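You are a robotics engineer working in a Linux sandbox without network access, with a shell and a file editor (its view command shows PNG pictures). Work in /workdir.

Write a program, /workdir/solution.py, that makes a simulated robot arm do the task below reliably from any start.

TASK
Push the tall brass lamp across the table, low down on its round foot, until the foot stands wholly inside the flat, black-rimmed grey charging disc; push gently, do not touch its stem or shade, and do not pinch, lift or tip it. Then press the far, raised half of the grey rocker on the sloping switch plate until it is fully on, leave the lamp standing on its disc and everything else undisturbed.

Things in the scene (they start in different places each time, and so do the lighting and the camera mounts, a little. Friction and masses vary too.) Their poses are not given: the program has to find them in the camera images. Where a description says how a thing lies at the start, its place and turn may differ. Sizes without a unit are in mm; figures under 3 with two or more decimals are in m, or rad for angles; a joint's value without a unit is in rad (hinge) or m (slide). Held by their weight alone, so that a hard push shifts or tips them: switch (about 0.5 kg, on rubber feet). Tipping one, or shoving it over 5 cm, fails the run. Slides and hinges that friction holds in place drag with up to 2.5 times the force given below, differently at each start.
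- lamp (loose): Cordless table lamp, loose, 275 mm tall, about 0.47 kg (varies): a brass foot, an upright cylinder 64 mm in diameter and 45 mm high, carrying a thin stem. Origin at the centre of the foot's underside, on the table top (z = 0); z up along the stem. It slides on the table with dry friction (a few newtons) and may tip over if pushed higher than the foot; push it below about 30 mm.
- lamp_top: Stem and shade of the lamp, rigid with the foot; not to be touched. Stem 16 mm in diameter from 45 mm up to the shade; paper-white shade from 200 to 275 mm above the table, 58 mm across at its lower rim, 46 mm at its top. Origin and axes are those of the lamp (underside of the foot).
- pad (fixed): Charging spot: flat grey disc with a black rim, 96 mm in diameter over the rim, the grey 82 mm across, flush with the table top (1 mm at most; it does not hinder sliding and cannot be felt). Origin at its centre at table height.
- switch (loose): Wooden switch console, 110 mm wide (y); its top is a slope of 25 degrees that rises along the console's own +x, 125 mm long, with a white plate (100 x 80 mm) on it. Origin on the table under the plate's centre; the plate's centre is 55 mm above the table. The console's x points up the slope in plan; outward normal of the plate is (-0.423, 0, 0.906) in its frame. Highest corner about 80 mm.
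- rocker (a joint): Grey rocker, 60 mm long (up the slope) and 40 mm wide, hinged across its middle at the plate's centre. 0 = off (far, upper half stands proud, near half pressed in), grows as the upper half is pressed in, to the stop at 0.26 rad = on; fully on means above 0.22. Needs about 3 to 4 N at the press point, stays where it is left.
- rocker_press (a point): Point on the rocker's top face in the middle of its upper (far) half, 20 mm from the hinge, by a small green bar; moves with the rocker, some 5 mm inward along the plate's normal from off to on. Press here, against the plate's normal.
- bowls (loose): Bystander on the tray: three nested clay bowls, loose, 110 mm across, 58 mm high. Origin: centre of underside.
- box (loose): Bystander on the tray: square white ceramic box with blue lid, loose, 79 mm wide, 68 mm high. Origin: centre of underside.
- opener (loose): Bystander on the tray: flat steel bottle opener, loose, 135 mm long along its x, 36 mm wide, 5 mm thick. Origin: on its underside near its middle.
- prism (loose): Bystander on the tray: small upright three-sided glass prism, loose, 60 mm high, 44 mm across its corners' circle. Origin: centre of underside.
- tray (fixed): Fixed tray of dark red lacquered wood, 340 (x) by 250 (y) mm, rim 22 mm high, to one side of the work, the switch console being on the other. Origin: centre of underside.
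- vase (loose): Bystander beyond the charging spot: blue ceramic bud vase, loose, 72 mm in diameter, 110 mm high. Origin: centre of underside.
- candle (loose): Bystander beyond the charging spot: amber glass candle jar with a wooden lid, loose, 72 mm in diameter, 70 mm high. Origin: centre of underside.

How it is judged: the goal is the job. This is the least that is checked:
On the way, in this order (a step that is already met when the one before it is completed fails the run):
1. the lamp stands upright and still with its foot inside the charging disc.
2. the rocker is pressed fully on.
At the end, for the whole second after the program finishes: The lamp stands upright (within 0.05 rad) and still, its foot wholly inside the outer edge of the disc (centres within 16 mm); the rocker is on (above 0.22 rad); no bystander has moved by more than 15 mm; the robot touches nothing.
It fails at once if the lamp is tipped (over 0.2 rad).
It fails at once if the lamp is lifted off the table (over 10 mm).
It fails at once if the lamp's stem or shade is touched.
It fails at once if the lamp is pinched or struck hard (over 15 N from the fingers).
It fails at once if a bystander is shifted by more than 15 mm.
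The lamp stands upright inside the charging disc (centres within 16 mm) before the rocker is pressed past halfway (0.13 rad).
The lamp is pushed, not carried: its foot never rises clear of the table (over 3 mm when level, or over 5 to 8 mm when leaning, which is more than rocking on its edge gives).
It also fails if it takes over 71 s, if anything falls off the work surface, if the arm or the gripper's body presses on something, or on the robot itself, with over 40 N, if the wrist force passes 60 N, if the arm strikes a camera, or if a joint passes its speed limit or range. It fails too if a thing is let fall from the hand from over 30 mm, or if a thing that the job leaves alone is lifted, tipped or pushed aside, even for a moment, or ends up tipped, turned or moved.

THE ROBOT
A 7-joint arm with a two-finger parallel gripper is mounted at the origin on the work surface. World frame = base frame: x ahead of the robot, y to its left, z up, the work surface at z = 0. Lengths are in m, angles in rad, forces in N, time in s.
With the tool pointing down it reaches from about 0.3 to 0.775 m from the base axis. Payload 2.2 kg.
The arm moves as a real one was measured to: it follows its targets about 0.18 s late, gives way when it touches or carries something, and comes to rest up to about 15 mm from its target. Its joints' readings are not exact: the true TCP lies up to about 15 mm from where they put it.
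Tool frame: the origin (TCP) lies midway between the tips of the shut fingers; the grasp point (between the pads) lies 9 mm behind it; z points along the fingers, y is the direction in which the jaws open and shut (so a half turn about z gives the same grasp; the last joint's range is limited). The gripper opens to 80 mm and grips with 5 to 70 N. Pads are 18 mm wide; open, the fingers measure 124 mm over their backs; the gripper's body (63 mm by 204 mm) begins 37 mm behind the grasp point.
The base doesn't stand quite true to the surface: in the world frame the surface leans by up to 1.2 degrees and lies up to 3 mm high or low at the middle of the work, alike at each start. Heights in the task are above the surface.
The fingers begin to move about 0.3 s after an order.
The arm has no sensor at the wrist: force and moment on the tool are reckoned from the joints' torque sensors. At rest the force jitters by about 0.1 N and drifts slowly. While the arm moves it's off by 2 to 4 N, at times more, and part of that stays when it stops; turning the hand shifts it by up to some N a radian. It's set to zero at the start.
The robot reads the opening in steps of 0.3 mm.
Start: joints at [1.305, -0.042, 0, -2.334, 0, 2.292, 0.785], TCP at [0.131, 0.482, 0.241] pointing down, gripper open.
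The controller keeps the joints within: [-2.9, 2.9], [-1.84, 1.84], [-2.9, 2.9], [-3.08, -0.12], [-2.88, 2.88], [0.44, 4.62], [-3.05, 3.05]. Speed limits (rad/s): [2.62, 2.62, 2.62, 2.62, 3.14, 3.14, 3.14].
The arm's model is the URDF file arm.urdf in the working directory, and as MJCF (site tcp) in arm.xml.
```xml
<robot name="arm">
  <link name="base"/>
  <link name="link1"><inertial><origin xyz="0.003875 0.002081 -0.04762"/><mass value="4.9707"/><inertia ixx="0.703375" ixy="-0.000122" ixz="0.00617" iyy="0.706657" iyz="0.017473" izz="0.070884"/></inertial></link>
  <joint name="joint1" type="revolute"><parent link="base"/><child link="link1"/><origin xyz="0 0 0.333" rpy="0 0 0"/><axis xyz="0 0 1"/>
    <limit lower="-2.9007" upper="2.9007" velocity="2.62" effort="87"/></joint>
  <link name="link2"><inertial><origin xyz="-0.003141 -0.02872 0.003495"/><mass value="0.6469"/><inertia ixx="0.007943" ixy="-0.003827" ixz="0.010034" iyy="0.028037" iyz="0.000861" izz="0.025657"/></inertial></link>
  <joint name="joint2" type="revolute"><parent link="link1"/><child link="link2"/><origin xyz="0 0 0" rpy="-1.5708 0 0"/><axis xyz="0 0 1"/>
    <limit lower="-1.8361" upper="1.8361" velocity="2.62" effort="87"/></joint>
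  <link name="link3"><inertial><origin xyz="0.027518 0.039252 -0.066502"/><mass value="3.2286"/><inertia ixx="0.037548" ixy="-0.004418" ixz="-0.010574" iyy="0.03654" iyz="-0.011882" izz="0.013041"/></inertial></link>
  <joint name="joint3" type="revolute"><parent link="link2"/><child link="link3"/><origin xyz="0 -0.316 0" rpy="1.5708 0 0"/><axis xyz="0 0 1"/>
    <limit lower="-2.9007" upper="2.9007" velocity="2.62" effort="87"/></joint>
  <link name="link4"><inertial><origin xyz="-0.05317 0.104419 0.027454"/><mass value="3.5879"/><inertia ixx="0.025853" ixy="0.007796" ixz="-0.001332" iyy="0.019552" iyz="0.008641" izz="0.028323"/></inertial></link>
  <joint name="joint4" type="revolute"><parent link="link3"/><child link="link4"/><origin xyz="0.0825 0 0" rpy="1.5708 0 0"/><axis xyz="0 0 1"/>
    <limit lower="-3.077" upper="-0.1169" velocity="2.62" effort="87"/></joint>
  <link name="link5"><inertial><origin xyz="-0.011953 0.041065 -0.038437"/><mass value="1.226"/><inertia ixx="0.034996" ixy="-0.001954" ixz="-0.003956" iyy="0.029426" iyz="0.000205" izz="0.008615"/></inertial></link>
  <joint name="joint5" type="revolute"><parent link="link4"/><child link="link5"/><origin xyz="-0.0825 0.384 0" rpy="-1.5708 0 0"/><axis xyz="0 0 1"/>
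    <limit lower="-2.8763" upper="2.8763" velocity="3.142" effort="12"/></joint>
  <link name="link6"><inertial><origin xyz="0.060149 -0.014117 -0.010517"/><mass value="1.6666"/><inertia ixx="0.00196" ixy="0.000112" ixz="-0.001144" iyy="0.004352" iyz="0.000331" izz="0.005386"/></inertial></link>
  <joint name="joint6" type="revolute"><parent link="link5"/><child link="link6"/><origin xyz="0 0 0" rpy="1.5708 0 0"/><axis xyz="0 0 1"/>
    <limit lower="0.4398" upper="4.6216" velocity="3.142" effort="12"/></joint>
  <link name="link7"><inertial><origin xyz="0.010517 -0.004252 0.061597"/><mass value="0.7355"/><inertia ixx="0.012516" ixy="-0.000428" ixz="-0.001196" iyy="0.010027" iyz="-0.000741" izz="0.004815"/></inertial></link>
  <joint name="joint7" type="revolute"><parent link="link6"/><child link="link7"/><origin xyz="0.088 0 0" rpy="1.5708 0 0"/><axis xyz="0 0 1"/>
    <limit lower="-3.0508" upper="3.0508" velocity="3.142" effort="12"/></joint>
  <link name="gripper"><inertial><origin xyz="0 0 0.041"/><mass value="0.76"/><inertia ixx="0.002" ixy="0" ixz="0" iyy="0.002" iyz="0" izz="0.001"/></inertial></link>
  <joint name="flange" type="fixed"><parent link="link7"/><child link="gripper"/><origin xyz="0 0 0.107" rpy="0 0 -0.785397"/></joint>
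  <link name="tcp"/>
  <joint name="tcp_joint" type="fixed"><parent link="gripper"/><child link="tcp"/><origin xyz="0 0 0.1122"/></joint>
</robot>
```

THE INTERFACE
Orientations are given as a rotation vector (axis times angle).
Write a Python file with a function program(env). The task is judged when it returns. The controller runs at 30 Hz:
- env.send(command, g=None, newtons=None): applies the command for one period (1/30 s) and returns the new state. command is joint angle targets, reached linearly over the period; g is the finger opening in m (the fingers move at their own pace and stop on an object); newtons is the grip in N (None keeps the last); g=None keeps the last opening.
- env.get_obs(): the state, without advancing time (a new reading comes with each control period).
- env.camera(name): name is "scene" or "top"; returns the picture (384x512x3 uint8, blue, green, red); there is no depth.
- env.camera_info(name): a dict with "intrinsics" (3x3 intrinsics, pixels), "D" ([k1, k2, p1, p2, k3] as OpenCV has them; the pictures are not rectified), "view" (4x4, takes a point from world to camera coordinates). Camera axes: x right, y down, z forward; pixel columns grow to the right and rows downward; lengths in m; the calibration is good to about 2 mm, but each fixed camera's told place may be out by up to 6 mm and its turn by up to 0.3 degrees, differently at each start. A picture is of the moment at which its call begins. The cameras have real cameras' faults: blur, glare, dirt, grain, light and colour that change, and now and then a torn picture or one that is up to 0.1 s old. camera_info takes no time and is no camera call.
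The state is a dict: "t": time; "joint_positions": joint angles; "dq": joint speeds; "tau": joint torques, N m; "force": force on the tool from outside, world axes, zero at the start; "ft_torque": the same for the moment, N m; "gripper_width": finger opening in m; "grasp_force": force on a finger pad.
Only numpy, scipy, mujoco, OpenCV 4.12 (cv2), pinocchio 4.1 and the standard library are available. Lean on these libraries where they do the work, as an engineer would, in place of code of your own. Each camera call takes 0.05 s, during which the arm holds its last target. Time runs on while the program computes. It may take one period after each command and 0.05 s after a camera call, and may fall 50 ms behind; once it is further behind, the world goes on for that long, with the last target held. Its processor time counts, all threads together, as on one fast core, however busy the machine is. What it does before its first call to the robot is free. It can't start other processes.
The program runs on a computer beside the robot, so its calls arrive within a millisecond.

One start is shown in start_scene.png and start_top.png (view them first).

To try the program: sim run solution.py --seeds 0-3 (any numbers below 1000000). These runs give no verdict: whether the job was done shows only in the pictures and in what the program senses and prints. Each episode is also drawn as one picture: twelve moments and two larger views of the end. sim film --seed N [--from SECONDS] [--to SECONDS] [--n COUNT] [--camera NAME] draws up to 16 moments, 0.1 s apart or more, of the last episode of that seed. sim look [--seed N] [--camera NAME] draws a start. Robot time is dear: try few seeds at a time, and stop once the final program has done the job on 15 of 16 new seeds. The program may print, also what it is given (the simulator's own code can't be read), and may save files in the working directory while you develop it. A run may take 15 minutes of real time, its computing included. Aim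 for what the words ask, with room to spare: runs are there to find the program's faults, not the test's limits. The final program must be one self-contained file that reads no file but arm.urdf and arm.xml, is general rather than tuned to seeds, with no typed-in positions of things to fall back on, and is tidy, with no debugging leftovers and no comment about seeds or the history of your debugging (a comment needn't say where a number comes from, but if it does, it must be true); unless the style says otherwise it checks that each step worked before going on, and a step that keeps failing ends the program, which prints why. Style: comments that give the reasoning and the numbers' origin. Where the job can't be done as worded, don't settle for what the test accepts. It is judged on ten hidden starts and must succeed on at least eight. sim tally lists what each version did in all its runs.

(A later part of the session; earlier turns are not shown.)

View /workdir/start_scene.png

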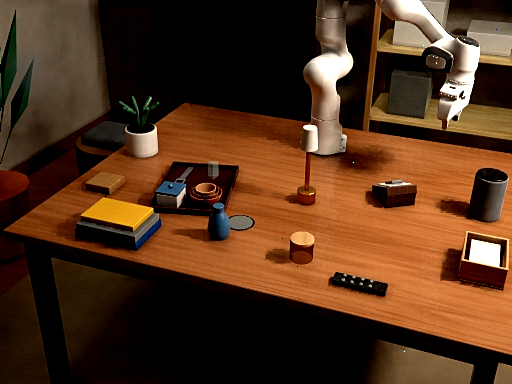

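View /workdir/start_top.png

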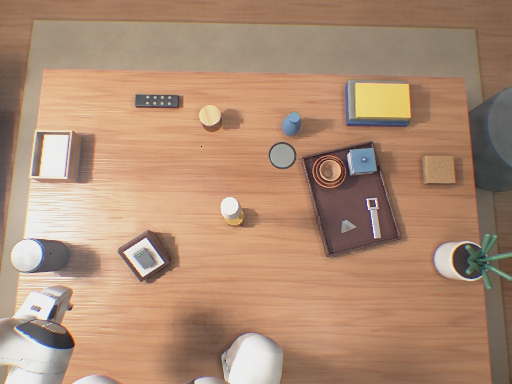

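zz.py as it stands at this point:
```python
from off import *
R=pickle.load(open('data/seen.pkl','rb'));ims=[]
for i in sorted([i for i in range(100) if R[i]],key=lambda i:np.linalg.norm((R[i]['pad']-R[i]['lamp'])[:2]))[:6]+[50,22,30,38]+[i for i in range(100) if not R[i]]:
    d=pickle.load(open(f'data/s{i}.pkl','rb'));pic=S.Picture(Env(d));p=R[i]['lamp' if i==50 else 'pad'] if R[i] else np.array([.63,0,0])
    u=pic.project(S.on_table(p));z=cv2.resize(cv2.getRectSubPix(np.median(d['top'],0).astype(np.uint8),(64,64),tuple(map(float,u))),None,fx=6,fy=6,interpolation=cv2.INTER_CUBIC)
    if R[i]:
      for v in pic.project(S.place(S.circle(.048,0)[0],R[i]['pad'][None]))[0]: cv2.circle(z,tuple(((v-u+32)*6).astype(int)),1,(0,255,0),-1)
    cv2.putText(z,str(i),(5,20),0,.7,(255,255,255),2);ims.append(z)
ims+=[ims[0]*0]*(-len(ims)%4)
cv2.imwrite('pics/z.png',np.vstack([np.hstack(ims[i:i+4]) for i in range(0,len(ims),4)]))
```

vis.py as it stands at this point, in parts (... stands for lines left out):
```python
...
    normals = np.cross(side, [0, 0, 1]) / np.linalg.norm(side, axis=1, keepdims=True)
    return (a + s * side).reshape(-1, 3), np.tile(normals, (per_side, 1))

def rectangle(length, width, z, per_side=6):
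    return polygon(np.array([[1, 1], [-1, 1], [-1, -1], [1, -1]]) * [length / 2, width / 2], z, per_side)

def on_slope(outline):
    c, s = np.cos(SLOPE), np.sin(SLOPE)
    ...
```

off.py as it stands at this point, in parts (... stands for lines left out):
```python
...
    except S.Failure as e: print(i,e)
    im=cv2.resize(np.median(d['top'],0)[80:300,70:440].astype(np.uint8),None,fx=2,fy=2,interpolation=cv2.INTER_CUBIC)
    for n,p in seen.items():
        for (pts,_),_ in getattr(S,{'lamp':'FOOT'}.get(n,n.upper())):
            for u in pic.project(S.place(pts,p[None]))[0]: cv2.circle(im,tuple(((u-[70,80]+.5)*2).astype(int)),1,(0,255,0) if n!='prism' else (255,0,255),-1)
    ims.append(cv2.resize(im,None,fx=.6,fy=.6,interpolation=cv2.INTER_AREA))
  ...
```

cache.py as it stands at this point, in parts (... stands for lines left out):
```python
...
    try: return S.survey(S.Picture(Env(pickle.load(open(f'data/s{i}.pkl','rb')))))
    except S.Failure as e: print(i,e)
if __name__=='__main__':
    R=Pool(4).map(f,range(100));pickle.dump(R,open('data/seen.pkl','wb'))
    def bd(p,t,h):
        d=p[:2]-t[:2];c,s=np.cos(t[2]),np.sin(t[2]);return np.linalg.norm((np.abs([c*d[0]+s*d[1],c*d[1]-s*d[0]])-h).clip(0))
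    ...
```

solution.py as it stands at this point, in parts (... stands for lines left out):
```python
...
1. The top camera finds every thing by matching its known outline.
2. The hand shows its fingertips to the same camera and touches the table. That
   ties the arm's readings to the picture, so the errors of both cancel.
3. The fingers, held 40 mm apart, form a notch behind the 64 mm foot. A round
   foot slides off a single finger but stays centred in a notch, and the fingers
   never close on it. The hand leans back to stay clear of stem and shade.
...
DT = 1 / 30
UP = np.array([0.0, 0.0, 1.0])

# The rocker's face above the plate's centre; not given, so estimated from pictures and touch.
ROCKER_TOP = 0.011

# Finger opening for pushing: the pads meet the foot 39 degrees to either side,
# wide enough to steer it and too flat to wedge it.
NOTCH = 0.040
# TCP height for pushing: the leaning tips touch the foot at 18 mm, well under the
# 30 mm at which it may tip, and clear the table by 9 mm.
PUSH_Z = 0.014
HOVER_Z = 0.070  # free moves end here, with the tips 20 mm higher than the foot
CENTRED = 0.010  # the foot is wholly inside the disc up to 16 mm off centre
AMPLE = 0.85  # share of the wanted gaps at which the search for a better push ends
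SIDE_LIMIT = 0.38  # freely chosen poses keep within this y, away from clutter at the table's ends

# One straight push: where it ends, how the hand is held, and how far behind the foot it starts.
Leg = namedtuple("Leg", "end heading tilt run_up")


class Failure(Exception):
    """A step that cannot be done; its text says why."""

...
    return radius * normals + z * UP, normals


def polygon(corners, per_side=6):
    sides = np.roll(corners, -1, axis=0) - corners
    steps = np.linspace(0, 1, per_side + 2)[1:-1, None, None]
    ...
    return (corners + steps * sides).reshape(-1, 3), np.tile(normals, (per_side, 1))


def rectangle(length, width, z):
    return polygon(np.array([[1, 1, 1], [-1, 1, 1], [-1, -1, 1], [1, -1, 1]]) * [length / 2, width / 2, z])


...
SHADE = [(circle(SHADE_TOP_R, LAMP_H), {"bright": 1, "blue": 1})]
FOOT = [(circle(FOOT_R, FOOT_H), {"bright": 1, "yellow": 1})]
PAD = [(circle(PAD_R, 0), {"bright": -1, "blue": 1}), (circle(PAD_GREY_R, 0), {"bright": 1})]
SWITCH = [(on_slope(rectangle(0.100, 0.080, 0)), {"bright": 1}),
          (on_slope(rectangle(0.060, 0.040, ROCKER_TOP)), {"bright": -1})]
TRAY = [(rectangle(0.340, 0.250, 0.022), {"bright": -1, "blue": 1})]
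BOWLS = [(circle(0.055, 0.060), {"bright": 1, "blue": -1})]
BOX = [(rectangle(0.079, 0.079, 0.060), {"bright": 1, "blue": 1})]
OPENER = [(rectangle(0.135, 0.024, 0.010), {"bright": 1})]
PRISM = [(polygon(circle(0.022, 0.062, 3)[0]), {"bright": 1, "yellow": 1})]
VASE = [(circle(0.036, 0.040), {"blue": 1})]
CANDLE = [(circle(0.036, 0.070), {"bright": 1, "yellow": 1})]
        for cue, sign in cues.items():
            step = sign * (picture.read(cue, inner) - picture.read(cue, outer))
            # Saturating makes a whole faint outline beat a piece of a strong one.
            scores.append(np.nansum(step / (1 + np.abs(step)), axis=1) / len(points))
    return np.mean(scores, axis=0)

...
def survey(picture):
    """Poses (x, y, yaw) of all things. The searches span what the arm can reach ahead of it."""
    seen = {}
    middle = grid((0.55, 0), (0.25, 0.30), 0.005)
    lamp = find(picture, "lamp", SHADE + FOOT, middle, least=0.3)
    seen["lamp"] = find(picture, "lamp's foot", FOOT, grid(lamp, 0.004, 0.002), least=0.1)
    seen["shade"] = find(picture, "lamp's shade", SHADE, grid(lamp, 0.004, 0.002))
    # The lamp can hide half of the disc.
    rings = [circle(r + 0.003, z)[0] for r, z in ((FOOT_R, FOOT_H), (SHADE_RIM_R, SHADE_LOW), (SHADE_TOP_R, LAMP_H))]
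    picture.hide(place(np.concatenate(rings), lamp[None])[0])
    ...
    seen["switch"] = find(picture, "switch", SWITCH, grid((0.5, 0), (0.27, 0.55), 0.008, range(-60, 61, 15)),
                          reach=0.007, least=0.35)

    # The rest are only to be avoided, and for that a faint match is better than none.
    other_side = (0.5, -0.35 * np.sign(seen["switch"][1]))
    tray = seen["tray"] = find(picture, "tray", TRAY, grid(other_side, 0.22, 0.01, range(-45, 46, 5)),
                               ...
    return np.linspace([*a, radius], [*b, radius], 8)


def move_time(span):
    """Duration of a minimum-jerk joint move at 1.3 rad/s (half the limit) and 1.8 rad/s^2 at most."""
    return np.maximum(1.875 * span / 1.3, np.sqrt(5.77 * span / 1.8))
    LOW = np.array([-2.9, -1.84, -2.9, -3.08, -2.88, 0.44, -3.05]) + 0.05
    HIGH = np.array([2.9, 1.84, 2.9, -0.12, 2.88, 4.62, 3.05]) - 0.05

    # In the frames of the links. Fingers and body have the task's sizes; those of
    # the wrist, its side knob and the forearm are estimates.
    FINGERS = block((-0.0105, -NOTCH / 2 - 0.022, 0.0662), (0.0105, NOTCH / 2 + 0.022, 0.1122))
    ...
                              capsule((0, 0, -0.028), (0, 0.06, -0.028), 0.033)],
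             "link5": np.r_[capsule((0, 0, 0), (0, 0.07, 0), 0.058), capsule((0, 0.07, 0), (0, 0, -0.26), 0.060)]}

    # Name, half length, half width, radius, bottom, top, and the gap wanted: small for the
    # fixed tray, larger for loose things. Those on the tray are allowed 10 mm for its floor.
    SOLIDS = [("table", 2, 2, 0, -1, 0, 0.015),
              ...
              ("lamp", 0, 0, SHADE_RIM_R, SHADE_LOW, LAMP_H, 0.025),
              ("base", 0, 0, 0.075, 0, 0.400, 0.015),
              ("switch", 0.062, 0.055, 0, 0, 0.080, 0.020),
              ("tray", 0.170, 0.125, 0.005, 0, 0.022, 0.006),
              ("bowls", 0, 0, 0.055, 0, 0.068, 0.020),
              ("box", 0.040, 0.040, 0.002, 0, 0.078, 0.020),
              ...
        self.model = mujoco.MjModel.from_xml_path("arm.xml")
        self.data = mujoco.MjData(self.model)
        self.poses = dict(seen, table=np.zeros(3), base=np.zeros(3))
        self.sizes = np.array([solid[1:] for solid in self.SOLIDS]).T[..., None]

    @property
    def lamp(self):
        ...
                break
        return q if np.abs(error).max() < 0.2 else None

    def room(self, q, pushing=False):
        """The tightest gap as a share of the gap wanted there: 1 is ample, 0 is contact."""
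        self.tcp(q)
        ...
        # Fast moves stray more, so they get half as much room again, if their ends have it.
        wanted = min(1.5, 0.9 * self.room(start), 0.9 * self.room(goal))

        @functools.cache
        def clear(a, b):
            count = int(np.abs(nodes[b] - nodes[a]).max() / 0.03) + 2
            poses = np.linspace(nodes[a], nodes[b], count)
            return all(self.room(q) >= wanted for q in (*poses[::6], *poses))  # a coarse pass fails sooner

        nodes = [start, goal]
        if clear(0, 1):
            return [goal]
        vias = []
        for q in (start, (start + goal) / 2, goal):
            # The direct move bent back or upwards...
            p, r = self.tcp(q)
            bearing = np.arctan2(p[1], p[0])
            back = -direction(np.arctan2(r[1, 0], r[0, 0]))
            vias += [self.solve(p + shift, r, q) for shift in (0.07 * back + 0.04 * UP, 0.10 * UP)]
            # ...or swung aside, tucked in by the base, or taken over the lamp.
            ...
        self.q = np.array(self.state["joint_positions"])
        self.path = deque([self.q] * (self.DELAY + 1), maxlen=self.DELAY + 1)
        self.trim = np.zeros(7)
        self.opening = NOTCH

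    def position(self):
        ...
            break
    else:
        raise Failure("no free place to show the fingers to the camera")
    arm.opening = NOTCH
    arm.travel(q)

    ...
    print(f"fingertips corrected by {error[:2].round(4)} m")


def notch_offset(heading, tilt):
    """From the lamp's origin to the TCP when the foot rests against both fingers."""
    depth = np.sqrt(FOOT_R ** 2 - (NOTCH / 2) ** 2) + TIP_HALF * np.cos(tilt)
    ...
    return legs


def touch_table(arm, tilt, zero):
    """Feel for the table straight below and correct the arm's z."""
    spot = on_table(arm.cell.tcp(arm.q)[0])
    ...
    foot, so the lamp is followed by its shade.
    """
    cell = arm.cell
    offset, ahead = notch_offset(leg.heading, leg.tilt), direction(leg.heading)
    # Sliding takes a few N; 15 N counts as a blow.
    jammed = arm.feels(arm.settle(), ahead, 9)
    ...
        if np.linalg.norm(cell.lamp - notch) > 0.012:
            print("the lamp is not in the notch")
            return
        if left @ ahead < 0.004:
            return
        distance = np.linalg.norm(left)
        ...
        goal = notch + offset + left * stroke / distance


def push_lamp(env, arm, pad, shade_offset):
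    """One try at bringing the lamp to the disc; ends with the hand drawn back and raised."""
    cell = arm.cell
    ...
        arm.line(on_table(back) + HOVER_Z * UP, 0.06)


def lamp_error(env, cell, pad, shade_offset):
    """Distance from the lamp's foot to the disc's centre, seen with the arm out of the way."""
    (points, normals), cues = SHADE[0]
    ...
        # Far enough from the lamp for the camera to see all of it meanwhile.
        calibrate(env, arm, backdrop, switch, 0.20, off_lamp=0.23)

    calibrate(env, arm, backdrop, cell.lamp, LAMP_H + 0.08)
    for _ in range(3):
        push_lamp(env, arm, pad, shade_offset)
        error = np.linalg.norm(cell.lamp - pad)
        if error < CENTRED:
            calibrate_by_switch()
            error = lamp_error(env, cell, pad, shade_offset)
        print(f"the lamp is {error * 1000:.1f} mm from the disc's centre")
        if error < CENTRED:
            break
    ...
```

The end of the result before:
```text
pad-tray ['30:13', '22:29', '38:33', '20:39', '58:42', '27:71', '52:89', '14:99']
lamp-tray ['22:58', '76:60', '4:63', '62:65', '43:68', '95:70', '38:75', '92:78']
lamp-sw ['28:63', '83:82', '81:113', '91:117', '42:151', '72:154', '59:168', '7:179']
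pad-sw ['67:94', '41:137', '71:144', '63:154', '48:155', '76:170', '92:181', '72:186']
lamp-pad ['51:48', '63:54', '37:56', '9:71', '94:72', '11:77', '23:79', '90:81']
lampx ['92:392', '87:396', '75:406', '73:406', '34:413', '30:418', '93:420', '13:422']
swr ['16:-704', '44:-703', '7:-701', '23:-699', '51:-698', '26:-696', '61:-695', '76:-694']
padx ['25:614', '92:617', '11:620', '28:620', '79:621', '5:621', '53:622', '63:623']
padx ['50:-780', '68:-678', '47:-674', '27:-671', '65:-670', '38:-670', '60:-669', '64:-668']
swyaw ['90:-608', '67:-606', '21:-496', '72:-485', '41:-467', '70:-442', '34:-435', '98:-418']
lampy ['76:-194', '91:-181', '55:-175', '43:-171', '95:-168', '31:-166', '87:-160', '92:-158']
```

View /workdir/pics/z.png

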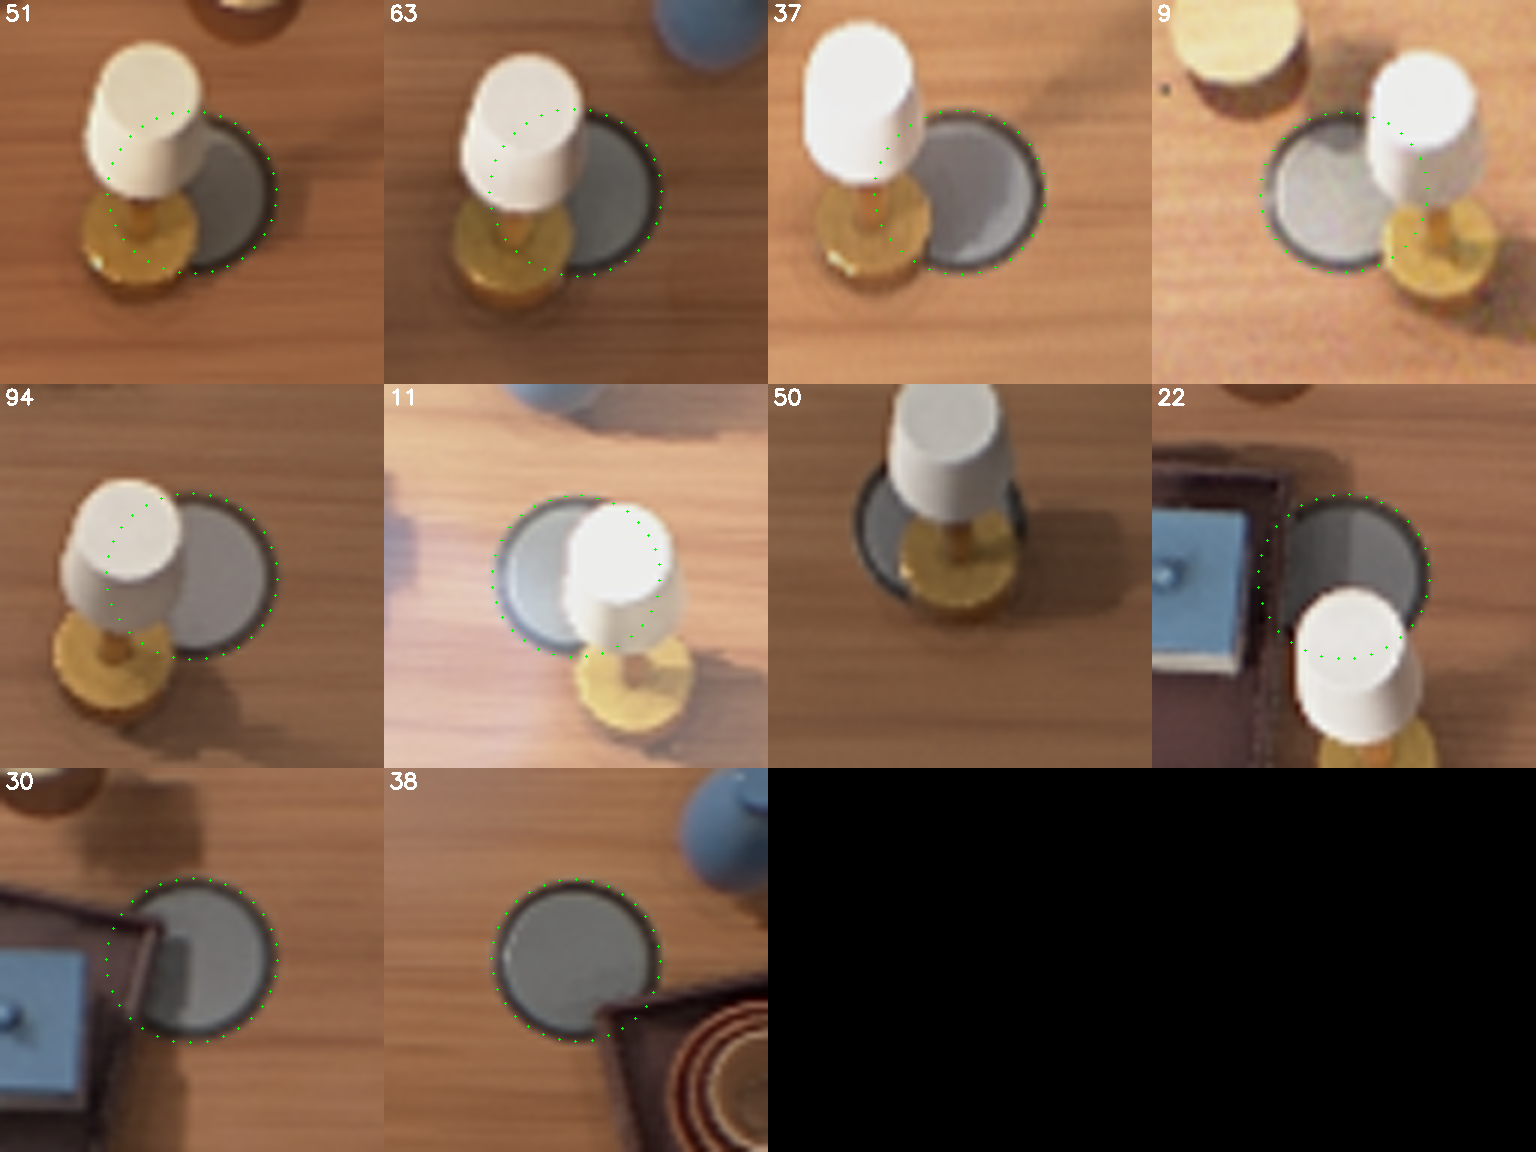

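```bash
cd /workdir; export OMP_NUM_THREADS=1; python3 - <<'E'
s=open('solution.py').read()
def rep(a,b,n=1):
    global s
    assert a in s,a
    s=s.replace(a,b)
def span(a,b,t):
    global s
    i=s.index(a);j=s.index(b,i);s=s[:i]+t+s[j:]
span('# Finger opening for pushing','# TCP height for','')
rep('''CENTRED = 0.010  # the foot is wholly inside the disc up to 16 mm off centre
''','''LOOK_OPENING = 0.040  # finger opening when they are shown to the camera
''')
rep('self.opening = NOTCH','self.opening = None');rep('arm.opening = NOTCH','arm.opening = LOOK_OPENING')
span('# One straight push:','class Failure','''# Ways to hold the hand for a push, the preferred first.
# skew: the hand's heading less the lamp's course; turning the 204 mm body gets it past things.
# opening: the pads meet the foot asin(opening / 64 mm) to either side, which is 39, 49 or 58
#   degrees; the notch holds the foot as long as the skew is well below that.
# tilt: keeps the gripper's body about 20 mm from the stem, and grows as the foot sits deeper.
# run_up: the gap behind the foot at which the fingers come down.
Stance = namedtuple("Stance", "skew opening tilt run_up")
STANCES = [Stance(np.radians(skew), opening, np.radians(tilt), run_up)
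           for skews, holds in (((0, 12, -12, 24, -24), ((0.040, 30, 0.025), (0.040, 27, 0.015))),
                                ((36, -36), ((0.048, 32, 0.016),)),
                                ((45, -45), ((0.054, 36, 0.016),)))
           for skew in skews for opening, tilt, run_up in holds]

# One straight push: where it ends, the hand's heading, its stance, and the joints at the hover before it.
Leg = namedtuple("Leg", "end heading stance hover")


''')
rep('The fingers, held 40 mm apart, form','The fingers, held 40 to 54 mm apart, form')
rep('''            scores.append(np.nansum(step / (1 + np.abs(step)), axis=1) / len(points))''','''            # Hidden points are left out of the mean, but a mere scrap cannot score in full.
            visible = np.maximum(np.isfinite(step).sum(axis=1), 0.4 * len(points))
            scores.append(np.nansum(step / (1 + np.abs(step)), axis=1) / visible)''')
rep('''SWITCH = [(on_slope(rectangle(0.100, 0.080, 0)), {"bright": 1}),
          (on_slope(rectangle(0.060, 0.040, ROCKER_TOP)), {"bright": -1})]
TRAY = [(rectangle(0.340, 0.250, 0.022), {"bright": -1, "blue": 1})]''','''PLATE = [(on_slope(rectangle(0.100, 0.080, 0)), {"bright": 1})]
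ROCKER = [(on_slope(rectangle(0.060, 0.040, ROCKER_TOP)), {"bright": -1})]
TRAY = [(rectangle(0.340, 0.250, 0.022, 10), {"blue": 1, "yellow": -1})]  # by colour: its shadow is as dark''')
rep('def polygon(corners, per_side=6)','def polygon(corners, per_side)');rep('def rectangle(length, width, z):\n    return polygon(np.array([[1, 1, 1], [-1, 1, 1], [-1, -1, 1], [1, -1, 1]]) * [length / 2, width / 2, z])','def rectangle(length, width, z, per_side=6):\n    signs = np.array([[1, 1, 1], [-1, 1, 1], [-1, -1, 1], [1, -1, 1]])\n    return polygon(signs * [length / 2, width / 2, z], per_side)');rep('polygon(circle(0.022, 0.062, 3)[0])','polygon(circle(0.022, 0.062, 3)[0], 6)')
span('    # The lamp can hide half','    # The rest are only','''    # The lamp can hide two thirds of the disc's rim.
    for rings in (((FOOT_R, 0), (FOOT_R, FOOT_H)), ((SHADE_RIM_R, SHADE_LOW), (SHADE_TOP_R, LAMP_H))):
        picture.hide(place(np.concatenate([circle(*ring)[0] for ring in rings]), lamp[None])[0])
    seen["pad"] = find(picture, "charging disc", PAD, grid((0.55, 0), (0.25, 0.30), 0.004), reach=0.004, least=0.25)
    # The rocker tells the plate from other white things, but its shadow would bias the fit.
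    switch = find(picture, "switch", PLATE + ROCKER, grid((0.5, 0), (0.27, 0.55), 0.008, range(-60, 61, 15)),
                  reach=0.007, least=0.3)
    seen["switch"] = find(picture, "switch plate", PLATE, grid(switch, 0.002, 0.002, np.degrees(switch[2]) + [-2, 2]))

''')
rep('    middle = grid((0.55, 0), (0.25, 0.30), 0.005)\n','');rep('SHADE + FOOT, middle,','SHADE + FOOT, grid((0.55, 0), (0.25, 0.30), 0.005),')
span('def move_time','def move_time','''@functools.cache
def hand_balls(opening):
    """The fingers, and the rest of the hand and wrist, in the tool frame.

    Fingers and body have the task's sizes; the tips, the wrist and its knob are from pictures.
    """
    tips, backs = opening / 2 + 0.0145, opening / 2 + 0.022
    fingers = np.r_[block((-TIP_HALF, -tips, -0.018), (TIP_HALF, tips, 0)),
                    block((-0.0105, -backs, -0.046), (0.0105, backs, -0.026))]
    return fingers, np.r_[block((-0.0315, -0.102, -0.112), (0.0315, 0.102, -0.046)),
                          capsule((0, 0, -0.142), (0, 0, -0.262), 0.052),
                          capsule((0, 0, -0.140), (0, 0.06, -0.140), 0.033)]


''')
span("    # In the frames of the links.","    # Name, half length","""    FOREARM = np.r_[capsule((0, 0, 0), (0, 0.07, 0), 0.058), capsule((0, 0.07, 0), (0, 0, -0.26), 0.060)]  # on link 5

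""")
rep('("tray", 0.170, 0.125, 0.005, 0, 0.022, 0.006)','("tray", 0.170, 0.125, 0, 0, 0.022, 0.008)')
span('    def room(self','    def route','''    def gaps(self, balls, position=0, rotation=np.eye(3)):
        """The least distance from each solid to some balls, which are given in a frame of that pose."""
        x, y, z = (balls[:, :3] @ rotation.T + position).T
        x0, y0, yaw = np.array([self.poses[solid[0]] for solid in self.SOLIDS]).T[..., None]
        half_length, half_width, radius, bottom, top = self.sizes
        along = np.abs(np.cos(yaw) * (x - x0) + np.sin(yaw) * (y - y0)) - half_length
        across = np.abs(np.cos(yaw) * (y - y0) - np.sin(yaw) * (x - x0)) - half_width
        level = np.sqrt(along.clip(0) ** 2 + across.clip(0) ** 2) - radius
        height = np.maximum(bottom - z, z - top)
        return (np.sqrt(level.clip(0) ** 2 + height.clip(0) ** 2) - balls[:, 3]).min(axis=1)

    def foot_gap(self, *spots):
        """How far the lamp's foot, at any of the spots, would be from the nearest other thing."""
        others = [solid[0] not in ("table", "lamp") for solid in self.SOLIDS]
        return self.gaps(np.c_[spots, np.full(len(spots), FOOT_R)])[others].min()

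    def hand_room(self, position, rotation, notch=None):
        """The hand's tightest gap as a share of the gap wanted there: 1 is ample, 0 is contact.

        `notch` is the opening during a push, when the fingers may touch the table and the foot.
        """
        fingers, rest = (self.gaps(balls, position, rotation) for balls in hand_balls(notch or STANCES[-1].opening))
        if notch:
            fingers[:2] = np.inf
        return (np.minimum(fingers, rest) / self.wanted).min()

    def room(self, q, notch=None):
        """As hand_room, for hand and forearm at the joint angles `q`."""
        hand, link = self.hand_room(*self.tcp(q), notch), self.data.body("link5")
        return min(hand, (self.gaps(self.FOREARM, link.xpos, link.xmat.reshape(3, 3)) / self.wanted).min())

''')
rep('''        self.sizes = np.array([solid[1:] for solid in self.SOLIDS]).T[..., None]
''','''        self.sizes = np.array([solid[1:-1] for solid in self.SOLIDS]).T[..., None]
        self.wanted = np.array([solid[-1] for solid in self.SOLIDS])
''')
span('def notch_offset','def touch_table','''def notch_offset(heading, stance):
    """From the lamp's origin to the TCP when the foot rests against both fingers."""
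    depth = np.sqrt(FOOT_R ** 2 - (stance.opening / 2) ** 2) + TIP_HALF * np.cos(stance.tilt)
    return PUSH_Z * UP - depth * direction(heading)


def resting_place(cell, pad):
    """The disc's centre or, where the tray overlaps the disc, the nearest spot that clears the tray."""
    # The foot is wholly inside the disc up to 16 mm off centre. A graze of the fixed tray
    # does no harm, so 4 mm of gap will do, and the last of it is given up to stay inside.
    spots = [spot for spot in grid(pad, 0.014, 0.001) if np.linalg.norm(spot - pad) < 0.014]
    best = max(spots, key=lambda spot: 2 * min(cell.foot_gap(spot), 0.004) - np.linalg.norm(spot - pad))
    if cell.foot_gap(best) < -0.004:
        raise Failure("the tray covers so much of the disc that the foot cannot stand inside it")
    return best


def plan_leg(cell, start, end, floor):
    """The first stance with ample room for a straight push, or else the roomiest: (room, Leg).

    Returns (floor, None) if none leaves more room than `floor`.
    """
    spots = np.linspace(start, end, 12)
    if cell.foot_gap(*spots) < min(0.008, cell.foot_gap(start, end) - 0.001):
        return floor, None
    course = np.arctan2(*(end - start)[1::-1])
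    lamp, best = cell.lamp, None
    for stance in STANCES:
        heading = course + stance.skew
        offset, rotation = notch_offset(heading, stance), leaning(heading, stance.tilt)
        behind = on_table(start + offset) - stance.run_up * direction(heading)
        # Pairs of the lamp's place and the TCP's: the descent, then the stroke.
        path = [(start, behind + z * UP) for z in (HOVER_Z, 0.035, 0.008)] + [(p, p + offset) for p in spots]
        # The hand alone is quick to check, and rules out most stances.
        for cell.lamp, position in path[2::4] + path[-1:]:
            if cell.hand_room(position, rotation, stance.opening) <= floor:
                break
        else:
            cell.lamp = start
            q = hover = cell.solve(path[0][1], rotation)
            room = 1.0
            for cell.lamp, position in path:
                q = None if q is None else cell.solve(position, rotation, q)
                room = 0.0 if q is None else min(room, cell.room(q, stance.opening))
                if room <= floor:
                    break
            else:
                floor, best = room, Leg(end, heading, stance, hover)
        if floor >= AMPLE:
            break
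    cell.lamp = lamp
    return floor, best


def plan_push(cell, goal):
    """One straight leg to the goal or, if there is no room for that, two round a corner."""
    lamp = cell.lamp
    room, leg = plan_leg(cell, lamp, goal, 0.3)
    legs = [leg] if leg else None
    course = np.arctan2(*(goal - lamp)[1::-1])
    for turn, length in itertools.product((20, -20, 40, -40, 60, -60), (0.04, 0.08, 0.12)):
        if room >= AMPLE:
            break
        corner = lamp + length * direction(course + np.radians(turn))
        first_room, first = plan_leg(cell, lamp, corner, room)
        second_room, second = plan_leg(cell, corner, goal, room) if first else (0, None)
        if second:
            room, legs = min(first_room, second_room), [first, second]
    if legs is None:
        raise Failure("no room for the hand behind the lamp")
    return legs


''')
rep('notch_offset(leg.heading, leg.tilt), direction','notch_offset(leg.heading, leg.stance), direction')
rep('''        if left @ ahead < 0.004:''','''        if left @ direction(leg.heading - leg.stance.skew) < 0.004:''')
span('def push_lamp','def lamp_error','''def push_lamp(env, arm, goal, shade_offset):
    """One try at bringing the lamp to `goal`; ends with the hand drawn back and raised."""
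    cell = arm.cell
    legs = plan_push(cell, goal)
    for leg in legs:
        heading, stance = leg.heading, leg.stance
        print(f"pushing {np.linalg.norm(leg.end - cell.lamp):.3f} m, hand heading {heading:.2f}, skew {stance.skew:.2f}")
        run_up = stance.run_up * direction(heading)
        start = cell.lamp + notch_offset(heading, stance) - run_up
        arm.opening = stance.opening
        zero = arm.travel(cell.solve(on_table(start) + HOVER_Z * UP, leaning(heading, stance.tilt), leg.hover))
        if leg is legs[0]:
            touch_table(arm, stance.tilt, zero)
        arm.line(start, 0.04)
        # An overshoot of the disc cannot be pulled back, so it is approached with care.
        slide_lamp(env, arm, leg, shade_offset, approach=0.015 if leg is legs[-1] else 0)
        back = cell.tcp(arm.q)[0] - run_up
        arm.line(back, 0.04)
        arm.line(on_table(back) + HOVER_Z * UP, 0.06)


''')
rep('''    calibrate(env, arm, backdrop, cell.lamp, LAMP_H + 0.08)
''','''    goal = resting_place(cell, pad)
    # Of the 16 mm allowed, 6 are kept in hand unless the tray has taken them.
    tolerance = np.clip(np.linalg.norm(goal - pad) + 0.005, 0.010, 0.015)
    calibrate(env, arm, backdrop, cell.lamp, LAMP_H + 0.08)
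''');rep('push_lamp(env, arm, pad, shade_offset)','push_lamp(env, arm, goal, shade_offset)');rep('error < CENTRED','error < tolerance')
rep('estimated from pictures and touch','estimated by touch')
open('solution.py','w').write(s)
s=open('off.py').read()
span('    rooms=[]','    im=cv2','');rep("{'lamp':'FOOT'}","{'lamp':'FOOT','switch':'PLATE'}")
open('off.py','w').write(s)
E
python3 cache.py
cat > pl.py <<'E'
from off import *;from multiprocessing import Pool
R=pickle.load(open('data/seen.pkl','rb'))
def f(i):
    c=S.Cell(R[i]);pad=S.on_table(R[i]['pad']);t=time.process_time()
    try:
        g=S.resting_place(c,pad);legs=S.plan_push(c,g);t=time.process_time()-t;st=c.lamp;txt='';m=1
        for l in legs:
            r=S.plan_leg(c,st,l.end,.3)[0];m=min(m,r);txt+='[d %.3f h %.0f skew %.0f tilt %.0f room %.2f q5 %.1f] '%(np.linalg.norm(l.end-st),np.degrees(l.heading),np.degrees(l.stance.skew),np.degrees(l.stance.tilt),r,l.hover[4]);st=l.end
        if len(legs)>1 or m<.95 or abs(legs[0].stance.skew)>.3 or np.linalg.norm(g-pad)>1e-4 or abs(legs[0].hover[4])>.6: return i,'off %.0f'%(1e3*np.linalg.norm(g-pad)),txt,'%.1fs'%t
    except S.Failure as e: return i,e,'%.1fs'%(time.process_time()-t)
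if __name__=='__main__':
    for r in Pool(4).map(f,range(100)):
        if r: print(*r)
E
python3 pl.py; python3 zz.py
```

View /workdir/pics/z.png

```text
pad-tray ['30:15', '22:29', '38:32', '58:35', '20:41', '27:72', '52:89', '14:97']
lamp-tray ['22:58', '62:59', '76:60', '4:64', '43:68', '95:71', '38:74', '92:77']
lamp-sw ['28:66', '83:81', '81:112', '91:120', '42:150', '72:155', '59:169', '7:182']
pad-sw ['67:94', '41:137', '71:144', '63:154', '48:158', '76:170', '92:184', '72:186']
lamp-pad ['50:32', '51:47', '63:53', '37:56', '9:71', '94:72', '11:77', '23:78']
lampx ['92:392', '87:396', '75:406', '73:406', '34:413', '30:418', '93:420', '13:422']
swr ['16:-705', '7:-703', '44:-702', '23:-699', '51:-697', '26:-696', '61:-695', '76:-694']
padx ['25:614', '92:617', '11:620', '28:620', '5:622', '79:622', '63:622', '53:623']
padx ['68:-678', '47:-674', '27:-671', '65:-670', '38:-670', '60:-669', '64:-669', '18:-668']
swyaw ['67:-666', '90:-649', '21:-523', '72:-483', '41:-473', '34:-423', '70:-423', '7:-418']
lampy ['76:-194', '91:-181', '55:-175', '43:-171', '95:-168', '31:-166', '87:-160', '92:-158']
4 off 0 [d 0.178 h 5 skew -12 tilt 30 room 0.94 q5 -0.3]  0.3s
6 off 0 [d 0.113 h -22 skew 0 tilt 30 room 0.94 q5 0.2]  0.3s
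12 off 0 [d 0.040 h -13 skew 36 tilt 32 room 1.00 q5 0.2] [d 0.155 h -74 skew 0 tilt 27 room 0.99 q5 -0.4]  0.7s
20 off 0 [d 0.120 h 9 skew 0 tilt 30 room 1.00 q5 -0.1] [d 0.147 h -63 skew 0 tilt 30 room 1.00 q5 -0.5]  0.8s
22 off 7 [d 0.116 h 46 skew 36 tilt 32 room 0.85 q5 -0.2]  0.3s
28 no room for the hand behind the lamp 1.0s
30 off 14 [d 0.040 h 54 skew 0 tilt 30 room 1.00 q5 -0.1] [d 0.239 h 54 skew 24 tilt 30 room 1.00 q5 -0.1]  0.5s
31 off 0 [d 0.084 h 39 skew -24 tilt 30 room 1.00 q5 0.3]  0.3s
32 off 0 [d 0.162 h 58 skew 0 tilt 30 room 0.94 q5 0.3]  0.2s
38 no room for the hand behind the lamp 2.0s
42 off 0 [d 0.140 h 24 skew -45 tilt 36 room 1.00 q5 -0.3]  0.4s
43 off 0 [d 0.180 h 5 skew -36 tilt 32 room 1.00 q5 -0.4]  0.3s
58 off 1 [d 0.286 h -58 skew -12 tilt 27 room 0.99 q5 -0.8]  0.3s
59 off 0 [d 0.206 h -33 skew 24 tilt 30 room 0.97 q5 0.1]  0.3s
62 no room for the hand behind the lamp 1.0s
70 off 0 [d 0.247 h -22 skew 0 tilt 30 room 0.86 q5 0.5]  0.3s
73 off 0 [d 0.230 h 10 skew 0 tilt 30 room 1.00 q5 -0.7]  0.2s
74 off 0 [d 0.090 h 9 skew -36 tilt 32 room 1.00 q5 -0.2]  0.5s
76 off 0 [d 0.120 h 20 skew 36 tilt 32 room 1.00 q5 0.1] [d 0.197 h -67 skew 12 tilt 27 room 0.99 q5 -0.4]  0.9s
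81 off 0 [d 0.080 h -38 skew -45 tilt 36 room 1.00 q5 0.3] [d 0.124 h 56 skew -45 tilt 36 room 0.71 q5 0.4]  1.2s
82 off 0 [d 0.125 h 52 skew -24 tilt 30 room 1.00 q5 0.2]  0.3s
83 off 0 [d 0.120 h -40 skew -45 tilt 36 room 0.49 q5 0.5] [d 0.066 h 40 skew -24 tilt 27 room 0.82 q5 0.2]  1.6s
91 off 0 [d 0.040 h 18 skew 45 tilt 36 room 1.00 q5 -0.0] [d 0.091 h -44 skew 12 tilt 27 room 0.99 q5 -0.3]  0.4s
95 off 0 [d 0.120 h -11 skew 24 tilt 27 room 0.93 q5 0.2] [d 0.115 h -76 skew 0 tilt 27 room 0.99 q5 -0.4]  0.8s
```

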